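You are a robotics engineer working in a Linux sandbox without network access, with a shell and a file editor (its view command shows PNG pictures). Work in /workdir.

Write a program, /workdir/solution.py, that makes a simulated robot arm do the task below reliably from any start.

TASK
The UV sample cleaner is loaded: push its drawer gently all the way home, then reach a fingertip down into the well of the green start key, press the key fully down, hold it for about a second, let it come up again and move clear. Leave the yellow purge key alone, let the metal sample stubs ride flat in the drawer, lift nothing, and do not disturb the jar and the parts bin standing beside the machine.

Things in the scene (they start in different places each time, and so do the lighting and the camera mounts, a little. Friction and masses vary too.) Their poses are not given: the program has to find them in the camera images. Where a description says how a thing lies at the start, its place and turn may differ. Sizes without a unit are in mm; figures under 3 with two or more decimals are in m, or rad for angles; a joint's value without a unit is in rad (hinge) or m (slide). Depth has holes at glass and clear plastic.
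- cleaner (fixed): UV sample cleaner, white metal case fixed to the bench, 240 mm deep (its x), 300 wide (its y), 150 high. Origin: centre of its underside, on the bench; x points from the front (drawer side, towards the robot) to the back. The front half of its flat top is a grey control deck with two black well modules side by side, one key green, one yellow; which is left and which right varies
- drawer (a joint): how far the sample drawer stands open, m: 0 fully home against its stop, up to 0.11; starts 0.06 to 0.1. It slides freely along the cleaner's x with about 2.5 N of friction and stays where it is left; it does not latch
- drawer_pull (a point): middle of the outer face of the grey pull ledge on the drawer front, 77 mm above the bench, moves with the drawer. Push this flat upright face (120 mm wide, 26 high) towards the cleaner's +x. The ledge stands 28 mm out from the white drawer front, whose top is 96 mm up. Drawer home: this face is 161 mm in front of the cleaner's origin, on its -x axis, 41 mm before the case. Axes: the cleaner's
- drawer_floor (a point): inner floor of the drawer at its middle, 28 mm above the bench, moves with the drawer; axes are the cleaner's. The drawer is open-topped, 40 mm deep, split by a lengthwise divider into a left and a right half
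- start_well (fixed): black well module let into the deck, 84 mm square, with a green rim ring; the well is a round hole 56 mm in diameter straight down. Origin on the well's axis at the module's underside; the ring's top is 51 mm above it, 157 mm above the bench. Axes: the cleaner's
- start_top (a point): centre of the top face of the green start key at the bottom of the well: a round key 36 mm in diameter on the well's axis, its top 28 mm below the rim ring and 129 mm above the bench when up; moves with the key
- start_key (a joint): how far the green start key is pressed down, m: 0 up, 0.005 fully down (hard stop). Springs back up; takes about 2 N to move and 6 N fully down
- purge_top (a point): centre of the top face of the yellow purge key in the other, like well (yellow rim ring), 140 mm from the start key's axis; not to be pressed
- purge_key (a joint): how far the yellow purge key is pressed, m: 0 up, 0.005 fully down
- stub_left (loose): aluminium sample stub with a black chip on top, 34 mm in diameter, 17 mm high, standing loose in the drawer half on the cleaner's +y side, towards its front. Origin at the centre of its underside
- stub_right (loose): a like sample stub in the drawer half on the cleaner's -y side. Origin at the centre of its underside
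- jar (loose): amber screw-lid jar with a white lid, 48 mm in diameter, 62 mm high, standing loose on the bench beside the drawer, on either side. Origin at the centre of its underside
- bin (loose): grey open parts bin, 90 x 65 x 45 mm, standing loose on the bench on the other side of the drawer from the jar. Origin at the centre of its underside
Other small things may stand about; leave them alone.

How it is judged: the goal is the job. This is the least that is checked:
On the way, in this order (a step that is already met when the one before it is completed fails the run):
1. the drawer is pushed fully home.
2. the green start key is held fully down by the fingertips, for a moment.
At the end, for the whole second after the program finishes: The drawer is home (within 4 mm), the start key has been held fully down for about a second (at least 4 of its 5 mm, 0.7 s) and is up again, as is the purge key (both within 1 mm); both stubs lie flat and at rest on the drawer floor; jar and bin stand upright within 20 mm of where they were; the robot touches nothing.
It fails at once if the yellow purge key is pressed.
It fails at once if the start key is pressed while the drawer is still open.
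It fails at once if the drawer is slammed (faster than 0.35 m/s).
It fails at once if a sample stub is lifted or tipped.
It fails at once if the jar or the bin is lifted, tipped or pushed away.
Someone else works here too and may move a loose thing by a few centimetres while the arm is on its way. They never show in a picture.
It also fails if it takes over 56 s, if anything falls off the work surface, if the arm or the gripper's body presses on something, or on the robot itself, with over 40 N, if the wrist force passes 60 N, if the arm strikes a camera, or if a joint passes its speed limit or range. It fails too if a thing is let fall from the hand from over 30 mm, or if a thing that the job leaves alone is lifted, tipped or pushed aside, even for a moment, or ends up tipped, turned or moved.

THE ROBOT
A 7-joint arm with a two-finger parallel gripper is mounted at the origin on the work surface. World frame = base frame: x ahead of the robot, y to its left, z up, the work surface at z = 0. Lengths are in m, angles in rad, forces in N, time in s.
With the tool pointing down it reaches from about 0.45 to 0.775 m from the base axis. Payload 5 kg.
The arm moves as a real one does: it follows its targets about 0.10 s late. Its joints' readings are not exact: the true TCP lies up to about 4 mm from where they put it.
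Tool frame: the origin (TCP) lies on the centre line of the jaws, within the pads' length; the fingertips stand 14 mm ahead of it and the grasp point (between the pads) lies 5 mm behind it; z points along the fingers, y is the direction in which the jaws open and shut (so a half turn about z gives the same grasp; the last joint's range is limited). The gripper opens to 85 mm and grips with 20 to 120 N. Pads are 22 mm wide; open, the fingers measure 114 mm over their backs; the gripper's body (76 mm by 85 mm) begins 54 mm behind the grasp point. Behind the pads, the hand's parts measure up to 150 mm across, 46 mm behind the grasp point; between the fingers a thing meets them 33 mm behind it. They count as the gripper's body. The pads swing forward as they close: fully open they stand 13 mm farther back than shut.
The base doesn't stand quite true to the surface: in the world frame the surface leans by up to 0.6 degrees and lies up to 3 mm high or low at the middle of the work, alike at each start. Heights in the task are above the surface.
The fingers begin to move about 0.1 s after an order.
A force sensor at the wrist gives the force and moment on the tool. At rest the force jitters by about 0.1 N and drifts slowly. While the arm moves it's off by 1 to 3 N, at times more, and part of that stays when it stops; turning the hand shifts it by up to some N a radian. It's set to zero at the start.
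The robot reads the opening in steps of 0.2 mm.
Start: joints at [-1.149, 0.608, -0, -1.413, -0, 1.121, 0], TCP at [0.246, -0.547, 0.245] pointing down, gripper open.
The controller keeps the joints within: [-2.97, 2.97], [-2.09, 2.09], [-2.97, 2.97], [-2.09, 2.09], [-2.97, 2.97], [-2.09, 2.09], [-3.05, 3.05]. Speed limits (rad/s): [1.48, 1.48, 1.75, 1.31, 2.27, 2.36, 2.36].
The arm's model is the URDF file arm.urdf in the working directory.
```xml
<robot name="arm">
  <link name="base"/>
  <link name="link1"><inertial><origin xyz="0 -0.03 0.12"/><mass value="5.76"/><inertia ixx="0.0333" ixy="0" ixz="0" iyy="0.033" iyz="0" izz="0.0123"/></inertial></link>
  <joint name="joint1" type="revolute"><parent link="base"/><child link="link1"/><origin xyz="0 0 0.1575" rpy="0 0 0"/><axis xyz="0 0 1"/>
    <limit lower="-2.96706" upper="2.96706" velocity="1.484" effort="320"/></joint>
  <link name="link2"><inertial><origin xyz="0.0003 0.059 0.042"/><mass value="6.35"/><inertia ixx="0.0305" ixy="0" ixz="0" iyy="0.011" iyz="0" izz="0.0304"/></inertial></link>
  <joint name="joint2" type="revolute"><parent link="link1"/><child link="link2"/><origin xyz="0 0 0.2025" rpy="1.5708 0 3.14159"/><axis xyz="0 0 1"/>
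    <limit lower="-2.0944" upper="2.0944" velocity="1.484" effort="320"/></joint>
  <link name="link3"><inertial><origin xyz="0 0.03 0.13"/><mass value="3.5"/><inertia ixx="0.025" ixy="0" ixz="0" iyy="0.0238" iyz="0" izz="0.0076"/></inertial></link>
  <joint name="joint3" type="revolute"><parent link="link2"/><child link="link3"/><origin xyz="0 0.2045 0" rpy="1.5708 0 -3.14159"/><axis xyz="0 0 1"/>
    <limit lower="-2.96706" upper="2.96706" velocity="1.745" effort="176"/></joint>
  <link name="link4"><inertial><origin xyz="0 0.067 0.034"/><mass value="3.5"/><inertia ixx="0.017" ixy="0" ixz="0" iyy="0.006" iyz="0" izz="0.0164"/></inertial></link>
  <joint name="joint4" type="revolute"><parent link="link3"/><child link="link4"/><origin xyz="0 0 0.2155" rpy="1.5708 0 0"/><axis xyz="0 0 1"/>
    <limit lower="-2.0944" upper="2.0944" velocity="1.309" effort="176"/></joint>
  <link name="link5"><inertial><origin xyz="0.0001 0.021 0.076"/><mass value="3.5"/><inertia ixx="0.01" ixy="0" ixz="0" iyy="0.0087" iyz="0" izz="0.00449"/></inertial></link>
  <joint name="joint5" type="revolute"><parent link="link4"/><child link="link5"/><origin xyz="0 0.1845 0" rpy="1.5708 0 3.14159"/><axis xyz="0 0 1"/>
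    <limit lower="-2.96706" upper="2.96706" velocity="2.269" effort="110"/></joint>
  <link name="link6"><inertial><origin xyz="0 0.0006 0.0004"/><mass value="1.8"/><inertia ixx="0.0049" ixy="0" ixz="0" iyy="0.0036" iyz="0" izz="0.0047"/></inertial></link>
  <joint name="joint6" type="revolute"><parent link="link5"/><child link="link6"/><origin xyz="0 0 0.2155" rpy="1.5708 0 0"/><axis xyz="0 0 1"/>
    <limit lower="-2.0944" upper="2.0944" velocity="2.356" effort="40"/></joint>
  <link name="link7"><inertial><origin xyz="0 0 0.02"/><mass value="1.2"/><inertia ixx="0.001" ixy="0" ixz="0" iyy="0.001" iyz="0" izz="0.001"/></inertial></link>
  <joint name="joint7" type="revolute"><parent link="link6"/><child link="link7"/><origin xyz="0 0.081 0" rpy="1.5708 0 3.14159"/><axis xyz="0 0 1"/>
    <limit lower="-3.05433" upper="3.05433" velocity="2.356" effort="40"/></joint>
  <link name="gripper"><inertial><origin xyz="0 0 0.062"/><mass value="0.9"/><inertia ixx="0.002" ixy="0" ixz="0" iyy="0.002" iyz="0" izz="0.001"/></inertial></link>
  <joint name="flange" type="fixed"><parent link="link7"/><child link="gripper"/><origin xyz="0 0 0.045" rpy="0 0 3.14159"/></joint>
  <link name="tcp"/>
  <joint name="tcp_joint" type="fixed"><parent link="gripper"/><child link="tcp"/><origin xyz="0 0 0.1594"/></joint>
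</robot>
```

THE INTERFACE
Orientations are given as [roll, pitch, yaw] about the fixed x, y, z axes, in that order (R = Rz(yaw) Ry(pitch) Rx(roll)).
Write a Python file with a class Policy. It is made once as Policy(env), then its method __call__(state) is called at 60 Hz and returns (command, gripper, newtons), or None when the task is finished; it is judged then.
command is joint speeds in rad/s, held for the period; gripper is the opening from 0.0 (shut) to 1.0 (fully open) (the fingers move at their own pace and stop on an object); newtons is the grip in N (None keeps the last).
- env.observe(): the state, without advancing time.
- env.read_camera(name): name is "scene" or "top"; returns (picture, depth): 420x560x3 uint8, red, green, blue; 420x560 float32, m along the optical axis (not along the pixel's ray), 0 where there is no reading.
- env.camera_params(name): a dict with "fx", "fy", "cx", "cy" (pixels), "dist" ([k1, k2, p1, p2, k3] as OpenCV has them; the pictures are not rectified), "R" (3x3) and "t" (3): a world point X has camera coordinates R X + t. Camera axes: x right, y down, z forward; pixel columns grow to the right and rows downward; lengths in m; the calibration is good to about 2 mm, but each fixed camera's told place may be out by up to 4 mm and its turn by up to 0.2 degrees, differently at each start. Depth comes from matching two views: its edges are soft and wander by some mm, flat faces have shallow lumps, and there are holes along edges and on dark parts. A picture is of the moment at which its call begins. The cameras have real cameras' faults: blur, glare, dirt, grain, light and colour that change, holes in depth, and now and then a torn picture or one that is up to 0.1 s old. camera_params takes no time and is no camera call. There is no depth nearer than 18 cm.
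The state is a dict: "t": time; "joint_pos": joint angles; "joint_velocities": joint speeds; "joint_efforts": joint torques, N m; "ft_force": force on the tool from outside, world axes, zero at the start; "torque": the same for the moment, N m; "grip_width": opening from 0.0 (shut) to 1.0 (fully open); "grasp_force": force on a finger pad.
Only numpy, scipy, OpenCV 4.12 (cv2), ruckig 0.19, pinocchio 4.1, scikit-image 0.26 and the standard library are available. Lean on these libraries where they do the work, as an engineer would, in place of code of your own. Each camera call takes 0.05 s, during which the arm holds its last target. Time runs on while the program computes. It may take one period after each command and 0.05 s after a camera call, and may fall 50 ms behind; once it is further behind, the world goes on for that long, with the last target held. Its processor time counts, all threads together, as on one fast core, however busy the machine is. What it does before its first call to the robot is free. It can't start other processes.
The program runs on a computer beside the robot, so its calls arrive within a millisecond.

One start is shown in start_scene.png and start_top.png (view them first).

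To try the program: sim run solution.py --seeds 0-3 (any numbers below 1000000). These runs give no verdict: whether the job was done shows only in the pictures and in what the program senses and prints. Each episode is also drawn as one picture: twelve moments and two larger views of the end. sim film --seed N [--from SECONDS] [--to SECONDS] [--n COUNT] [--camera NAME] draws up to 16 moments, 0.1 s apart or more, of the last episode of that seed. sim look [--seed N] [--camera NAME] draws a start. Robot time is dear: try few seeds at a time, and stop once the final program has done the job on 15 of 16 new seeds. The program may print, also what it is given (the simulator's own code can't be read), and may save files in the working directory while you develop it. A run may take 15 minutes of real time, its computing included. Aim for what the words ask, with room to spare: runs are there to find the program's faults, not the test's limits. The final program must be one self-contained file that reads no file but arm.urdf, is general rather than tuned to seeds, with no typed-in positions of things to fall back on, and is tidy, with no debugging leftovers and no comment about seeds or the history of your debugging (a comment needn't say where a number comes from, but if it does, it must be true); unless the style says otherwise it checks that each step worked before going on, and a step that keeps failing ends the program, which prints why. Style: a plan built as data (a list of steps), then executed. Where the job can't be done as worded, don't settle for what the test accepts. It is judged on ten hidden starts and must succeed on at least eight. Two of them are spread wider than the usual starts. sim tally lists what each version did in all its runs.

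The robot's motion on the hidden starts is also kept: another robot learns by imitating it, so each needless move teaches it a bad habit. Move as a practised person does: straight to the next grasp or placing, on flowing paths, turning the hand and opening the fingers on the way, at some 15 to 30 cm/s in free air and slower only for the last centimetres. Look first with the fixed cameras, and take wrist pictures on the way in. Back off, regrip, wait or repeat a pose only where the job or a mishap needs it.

View /workdir/start_scene.png

View /workdir/start_top.png

```bash
cd /workdir; ls -la; sim --help; nproc; python -V
```

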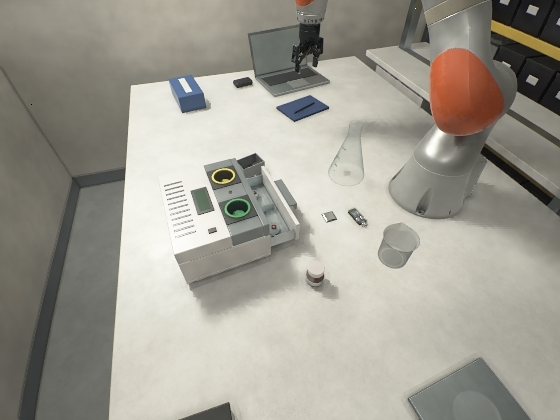

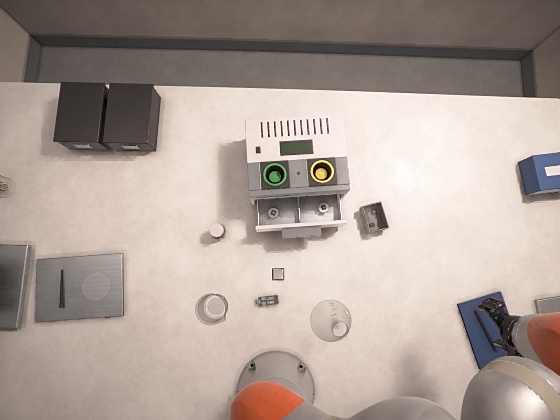

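```text
total 524
drwxr-xr-x  3 agent agent   4096 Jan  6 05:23 .
drwxr-xr-x 23 root  root    4096 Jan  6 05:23 ..
-rw-r--r--  1 agent agent   3293 Jan  1  1970 arm.urdf
drwxr-xr-x  2 agent agent   4096 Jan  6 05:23 pics
-rw-r--r--  1 agent agent 247667 Jan  1  1970 start_scene.png
-rw-r--r--  1 agent agent 270062 Jan  1  1970 start_top.png
usage: sim [-h] {run,look,film,tally} ...

positional arguments:
  {run,look,film,tally}

options:
  -h, --help            show this help message and exit
4
Python 3.13.15
```

```bash
cd /workdir; ls -la pics; for c in run look film tally; do sim $c --help; done; cat arm.urdf | head -5; python -c "import matplotlib; print('mpl')"; pip list 2>/dev/null
```

```text
total 8
drwxr-xr-x 2 agent agent 4096 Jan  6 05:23 .
drwxr-xr-x 3 agent agent 4096 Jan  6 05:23 ..
usage: sim run [-h] [--seeds SEEDS] [--film] program

positional arguments:
  program

options:
  -h, --help     show this help message and exit
  --seeds SEEDS
  --film
usage: sim look [-h] [--seed SEED] [--camera CAMERA]

options:
  -h, --help       show this help message and exit
  --seed SEED
  --camera CAMERA
usage: sim film [-h] [--seed SEED] [--from START] [--to STOP] [--n N]
                [--camera CAMERA]

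options:
  -h, --help       show this help message and exit
  --seed SEED
  --from START
  --to STOP
  --n N
  --camera CAMERA
usage: sim tally [-h] [program]

positional arguments:
  program

options:
  -h, --help  show this help message and exit
<robot name="arm">
  <link name="base"/>
  <link name="link1"><inertial><origin xyz="0 -0.03 0.12"/><mass value="5.76"/><inertia ixx="0.0333" ixy="0" ixz="0" iyy="0.033" iyz="0" izz="0.0123"/></inertial></link>
  <joint name="joint1" type="revolute"><parent link="base"/><child link="link1"/><origin xyz="0 0 0.1575" rpy="0 0 0"/><axis xyz="0 0 1"/>
    <limit lower="-2.96706" upper="2.96706" velocity="1.484" effort="320"/></joint>
Traceback (most recent call last):
  File "<string>", line 1, in <module>
    import matplotlib; print('mpl')
    ^^^^^^^^^^^^^^^^^
ModuleNotFoundError: No module named 'matplotlib'
```

```bash
cd /workdir; mkdir -p data; cat > capture.py <<'E'
import numpy as np, pickle, time, os
class Policy:
    def __init__(s, env): s.env=env
    def __call__(s, st):
        d={'st':st}
        for c in ('top','scene'):
            d[c]=[s.env.read_camera(c) for _ in range(3)]
            d[c+'_p']=s.env.camera_params(c)
        n='data/cap_%d.pkl'%time.time_ns()
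        pickle.dump(d,open(n,'wb')); print(n, os.getcwd())
        return None
E
time sim run capture.py --seeds 0-7; ls data pics; sim look --seed 1
```

```text
seed 0: ran (1.6 s)
  peaks (forces smoothed over 0.04 s; joint_speed as a share of its limit): {'wrist_N': 0.03, 'joint_speed': 0.0}
  printed:
    data/cap_1799213321243547381.pkl /workdir
seed 1: ran (1.6 s)
  peaks (forces smoothed over 0.04 s; joint_speed as a share of its limit): {'wrist_N': 0.03, 'joint_speed': 0.0}
  printed:
    data/cap_1799213320937128357.pkl /workdir
seed 2: ran (1.6 s)
  peaks (forces smoothed over 0.04 s; joint_speed as a share of its limit): {'wrist_N': 0.03, 'joint_speed': 0.0}
  printed:
    data/cap_1799213321189393098.pkl /workdir
seed 3: ran (1.6 s)
  peaks (forces smoothed over 0.04 s; joint_speed as a share of its limit): {'wrist_N': 0.03, 'joint_speed': 0.0}
  printed:
    data/cap_1799213321241947447.pkl /workdir
seed 4: ran (1.6 s)
  peaks (forces smoothed over 0.04 s; joint_speed as a share of its limit): {'wrist_N': 0.03, 'joint_speed': 0.0}
  printed:
    data/cap_1799213326267464400.pkl /workdir
seed 5: ran (1.6 s)
  peaks (forces smoothed over 0.04 s; joint_speed as a share of its limit): {'wrist_N': 0.03, 'joint_speed': 0.0}
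  printed:
    data/cap_1799213326143471979.pkl /workdir
seed 6: ran (1.6 s)
  peaks (forces smoothed over 0.04 s; joint_speed as a share of its limit): {'wrist_N': 0.03, 'joint_speed': 0.0}
  printed:
    data/cap_1799213326024036249.pkl /workdir
seed 7: ran (1.6 s)
  peaks (forces smoothed over 0.04 s; joint_speed as a share of its limit): {'wrist_N': 0.03, 'joint_speed': 0.0}
  printed:
    data/cap_1799213326447569938.pkl /workdir
8 run
data:
cap_1799213320937128357.pkl
cap_1799213321189393098.pkl
cap_1799213321241947447.pkl
cap_1799213321243547381.pkl
cap_1799213326024036249.pkl
cap_1799213326143471979.pkl
cap_1799213326267464400.pkl
cap_1799213326447569938.pkl

pics:
picture: /workdir/pics/look_1.png

real	0m10.725s
user	0m0.021s
sys	0m0.004s
```

```bash
cd /workdir; cat > show.py <<'E'
import pickle,glob,cv2,numpy as np
np.set_printoptions(precision=4,suppress=True)
fs=sorted(glob.glob('data/cap*.pkl'))
for c in ('top','scene'):
    ims=[pickle.load(open(f,'rb'))[c][0][0][...,::-1] for f in fs]
    ims+= [ims[0]*0]
    cv2.imwrite(f'pics/all_{c}.png',np.vstack([np.hstack(ims[i:i+3]) for i in (0,3,6)]))
for f in fs[:3]:
    d=pickle.load(open(f,'rb'))
    for c in ('top','scene'):
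        p=d[c+'_p'];print(c,p,-np.array(p['R']).T@p['t'])
print(d['st'])
E
python show.py
```

View /workdir/pics/all_top.png

View /workdir/pics/all_scene.png

```text
top {'fx': 378.0991666666667, 'fy': 377.6208333333334, 'cx': 283.57166666666666, 'cy': 209.75083333333333, 'dist': array([-0.0562,  0.0644,  0.0006,  0.0008, -0.0208]), 'R': array([[-0.02  , -0.9998,  0.0039],
       [-0.9862,  0.0191, -0.1644],
       [ 0.1643, -0.0071, -0.9864]]), 't': array([0.0061, 0.5548, 1.1769])} [0.354  0.0039 1.2521]
scene {'fx': 296.63374999999996, 'fy': 295.82874999999996, 'cx': 276.90125, 'cy': 203.38375, 'dist': array([ 0.057, -0.05 ,  0.   ,  0.   ,  0.   ]), 'R': array([[-0.9597,  0.2811, -0.0007],
       [ 0.211 ,  0.7187, -0.6626],
       [-0.1858, -0.636 , -0.749 ]]), 't': array([ 0.5104, -0.0594,  1.0261])} [0.693  0.5518 0.7295]
top {'fx': 378.0991666666667, 'fy': 377.6208333333334, 'cx': 283.57166666666666, 'cy': 209.75083333333333, 'dist': array([-0.0562,  0.0644,  0.0006,  0.0008, -0.0208]), 'R': array([[ 0.0147, -0.9993,  0.0344],
       [-0.9872, -0.02  , -0.1584],
       [ 0.1589, -0.0316, -0.9868]]), 't': array([-0.0267,  0.5582,  1.1814])} [0.3637 0.0218 1.2551]
scene {'fx': 296.63374999999996, 'fy': 295.82874999999996, 'cx': 276.90125, 'cy': 203.38375, 'dist': array([ 0.057, -0.05 ,  0.   ,  0.   ,  0.   ]), 'R': array([[-0.9576,  0.287 , -0.0241],
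       [ 0.2262,  0.6974, -0.68  ],
       [-0.1784, -0.6566, -0.7328]]), 't': array([ 0.5329, -0.0519,  1.0589])} [0.7109 0.5785 0.7536]
top {'fx': 378.0991666666667, 'fy': 377.6208333333334, 'cx': 283.57166666666666, 'cy': 209.75083333333333, 'dist': array([-0.0562,  0.0644,  0.0006,  0.0008, -0.0208]), 'R': array([[ 0.0232, -0.9997, -0.0017],
       [-0.9913, -0.0228, -0.1298],
       [ 0.1297,  0.0047, -0.9915]]), 't': array([-0.0017,  0.5368,  1.197 ])} [0.3769 0.0049 1.2566]
scene {'fx': 296.63374999999996, 'fy': 295.82874999999996, 'cx': 276.90125, 'cy': 203.38375, 'dist': array([ 0.057, -0.05 ,  0.   ,  0.   ,  0.   ]), 'R': array([[-0.9597,  0.2808, -0.0101],
       [ 0.2151,  0.7115, -0.669 ],
       [-0.1807, -0.6442, -0.7432]]), 't': array([ 0.5306, -0.048 ,  1.0516])} [0.7095 0.5627 0.7548]
{'t': 0.0, 'joint_pos': array([-1.149 ,  0.6078, -0.    , -1.4132,  0.    ,  1.1206,  0.    ]), 'joint_velocities': array([ 0.    ,  0.0011, -0.0003, -0.0008, -0.0001, -0.001 ,  0.0001]), 'joint_efforts': array([  0.0009, -58.5786,  -0.3677,  23.7983,  -0.6281,   0.0319,
         0.0232]), 'ft_force': array([0., 0., 0.]), 'torque': array([-0.0021, -0.0029, -0.0045]), 'grasp_force': 0.0, 'grip_width': 1.0009133489461357}
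```

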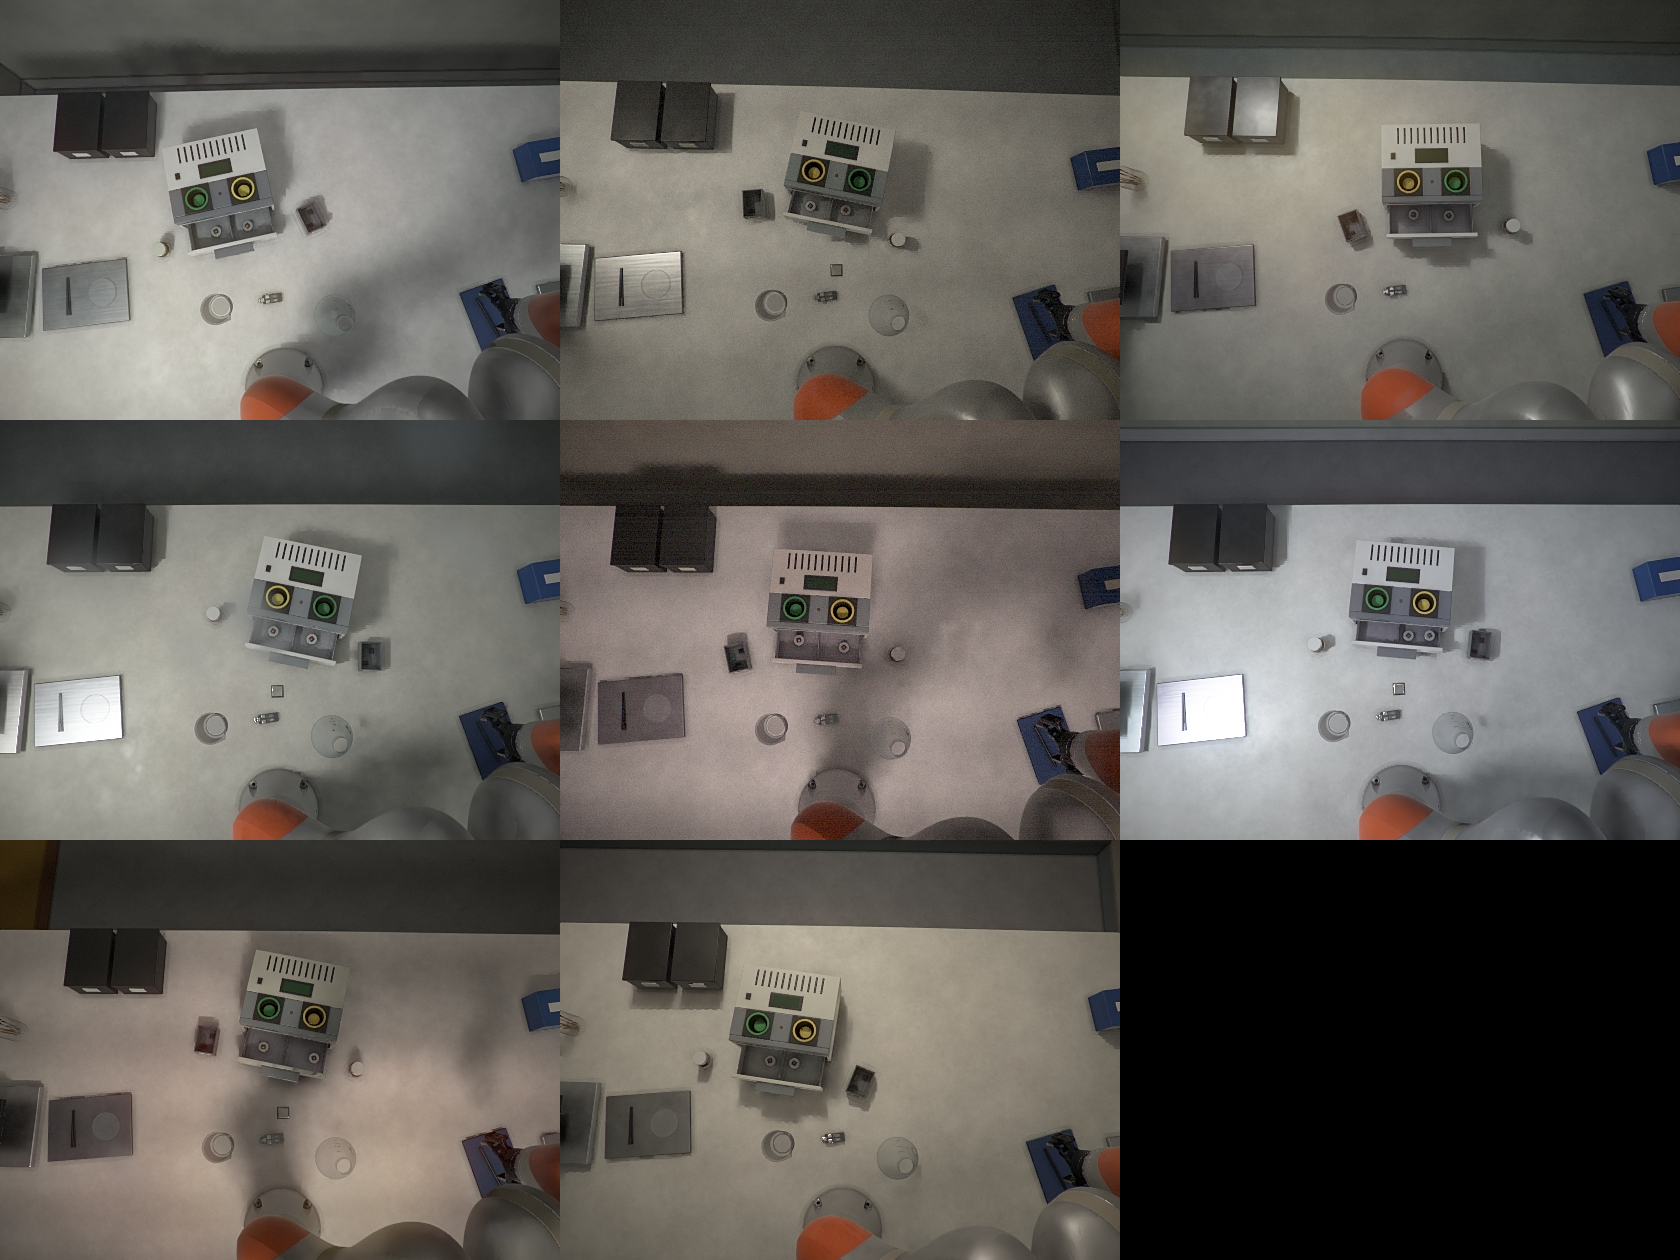

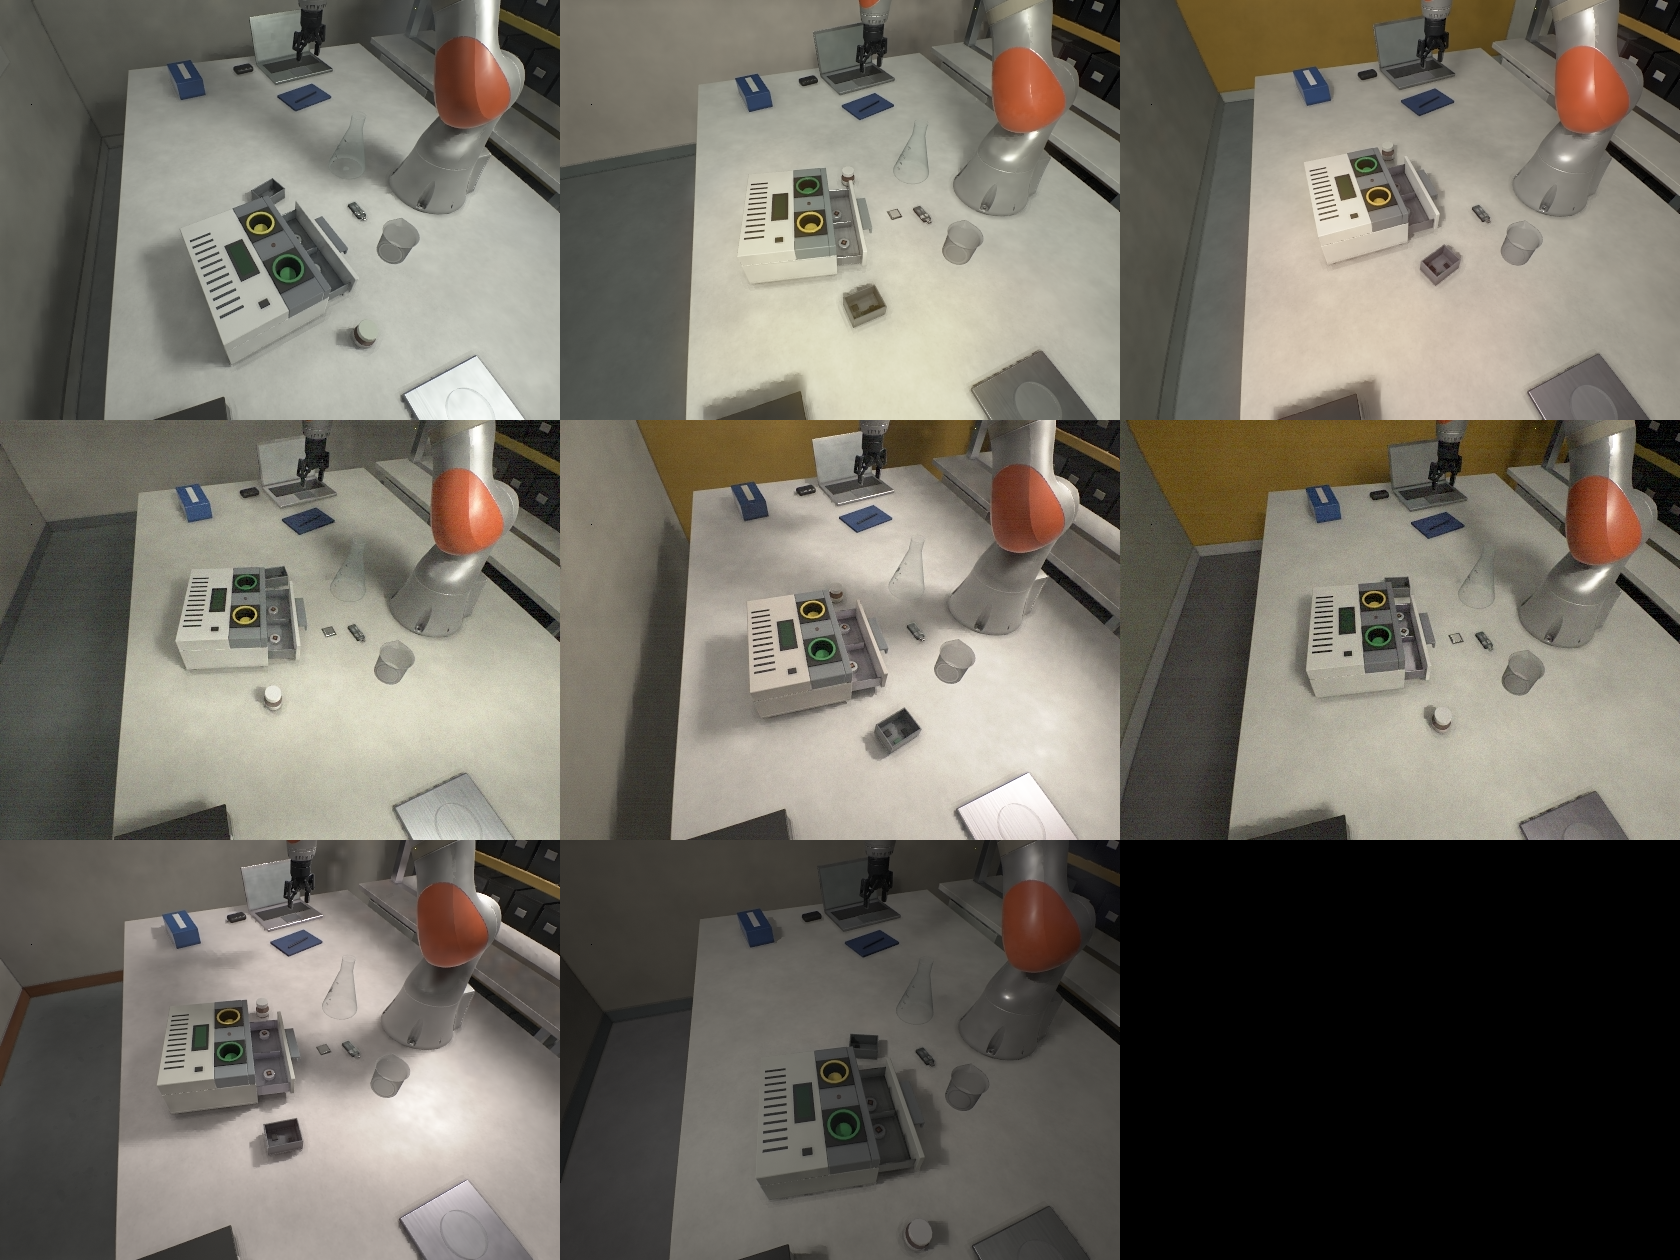

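```bash
cd /workdir; cat > ortho.py <<'E'
import pickle,glob,cv2,numpy as np
fs=sorted(glob.glob('data/cap*.pkl'))
def K(p): return np.array([[p['fx'],0,p['cx']],[0,p['fy'],p['cy']],[0,0,1]])
def proj(p,X): return cv2.projectPoints(X.reshape(-1,3),cv2.Rodrigues(p['R'])[0],p['t'],K(p),p['dist'])[0].reshape(X.shape[:-1]+(2,)).astype('f4')
def cloud(p,D):
    v,u=np.mgrid[:420,:560]
    n=cv2.undistortPoints(np.c_[u.ravel(),v.ravel()].astype('f8')[:,None],K(p),p['dist'])[:,0]
    return ((np.c_[n,np.ones(len(n))]*D.reshape(-1,1)-p['t'])@p['R']).reshape(420,560,3)
rows=[]
for i in (0,4,7):
    d=pickle.load(open(fs[i],'rb')); row=[]
    x,y=np.meshgrid(np.linspace(.85,.3,440),np.linspace(.35,-.15,400),indexing='ij')
    for c in ('top','scene'):
        p=d[c+'_p']; uv=proj(p,np.dstack([x,y,x*0+.157]))
        row.append(cv2.remap(d[c][0][0][...,::-1].copy(),uv,None,cv2.INTER_CUBIC))
        D=d[c][0][1];Z=cloud(p,D)[...,2]
        im=cv2.applyColorMap(np.clip((Z+.01)/.18*255,0,255).astype('u1'),cv2.COLORMAP_TURBO); im[D==0]=0
        row.append(cv2.remap(im,uv,None,cv2.INTER_NEAREST))
    rows.append(np.hstack(row))
cv2.imwrite('pics/o.png',np.vstack(rows))
E
python ortho.py
```

View /workdir/pics/o.png

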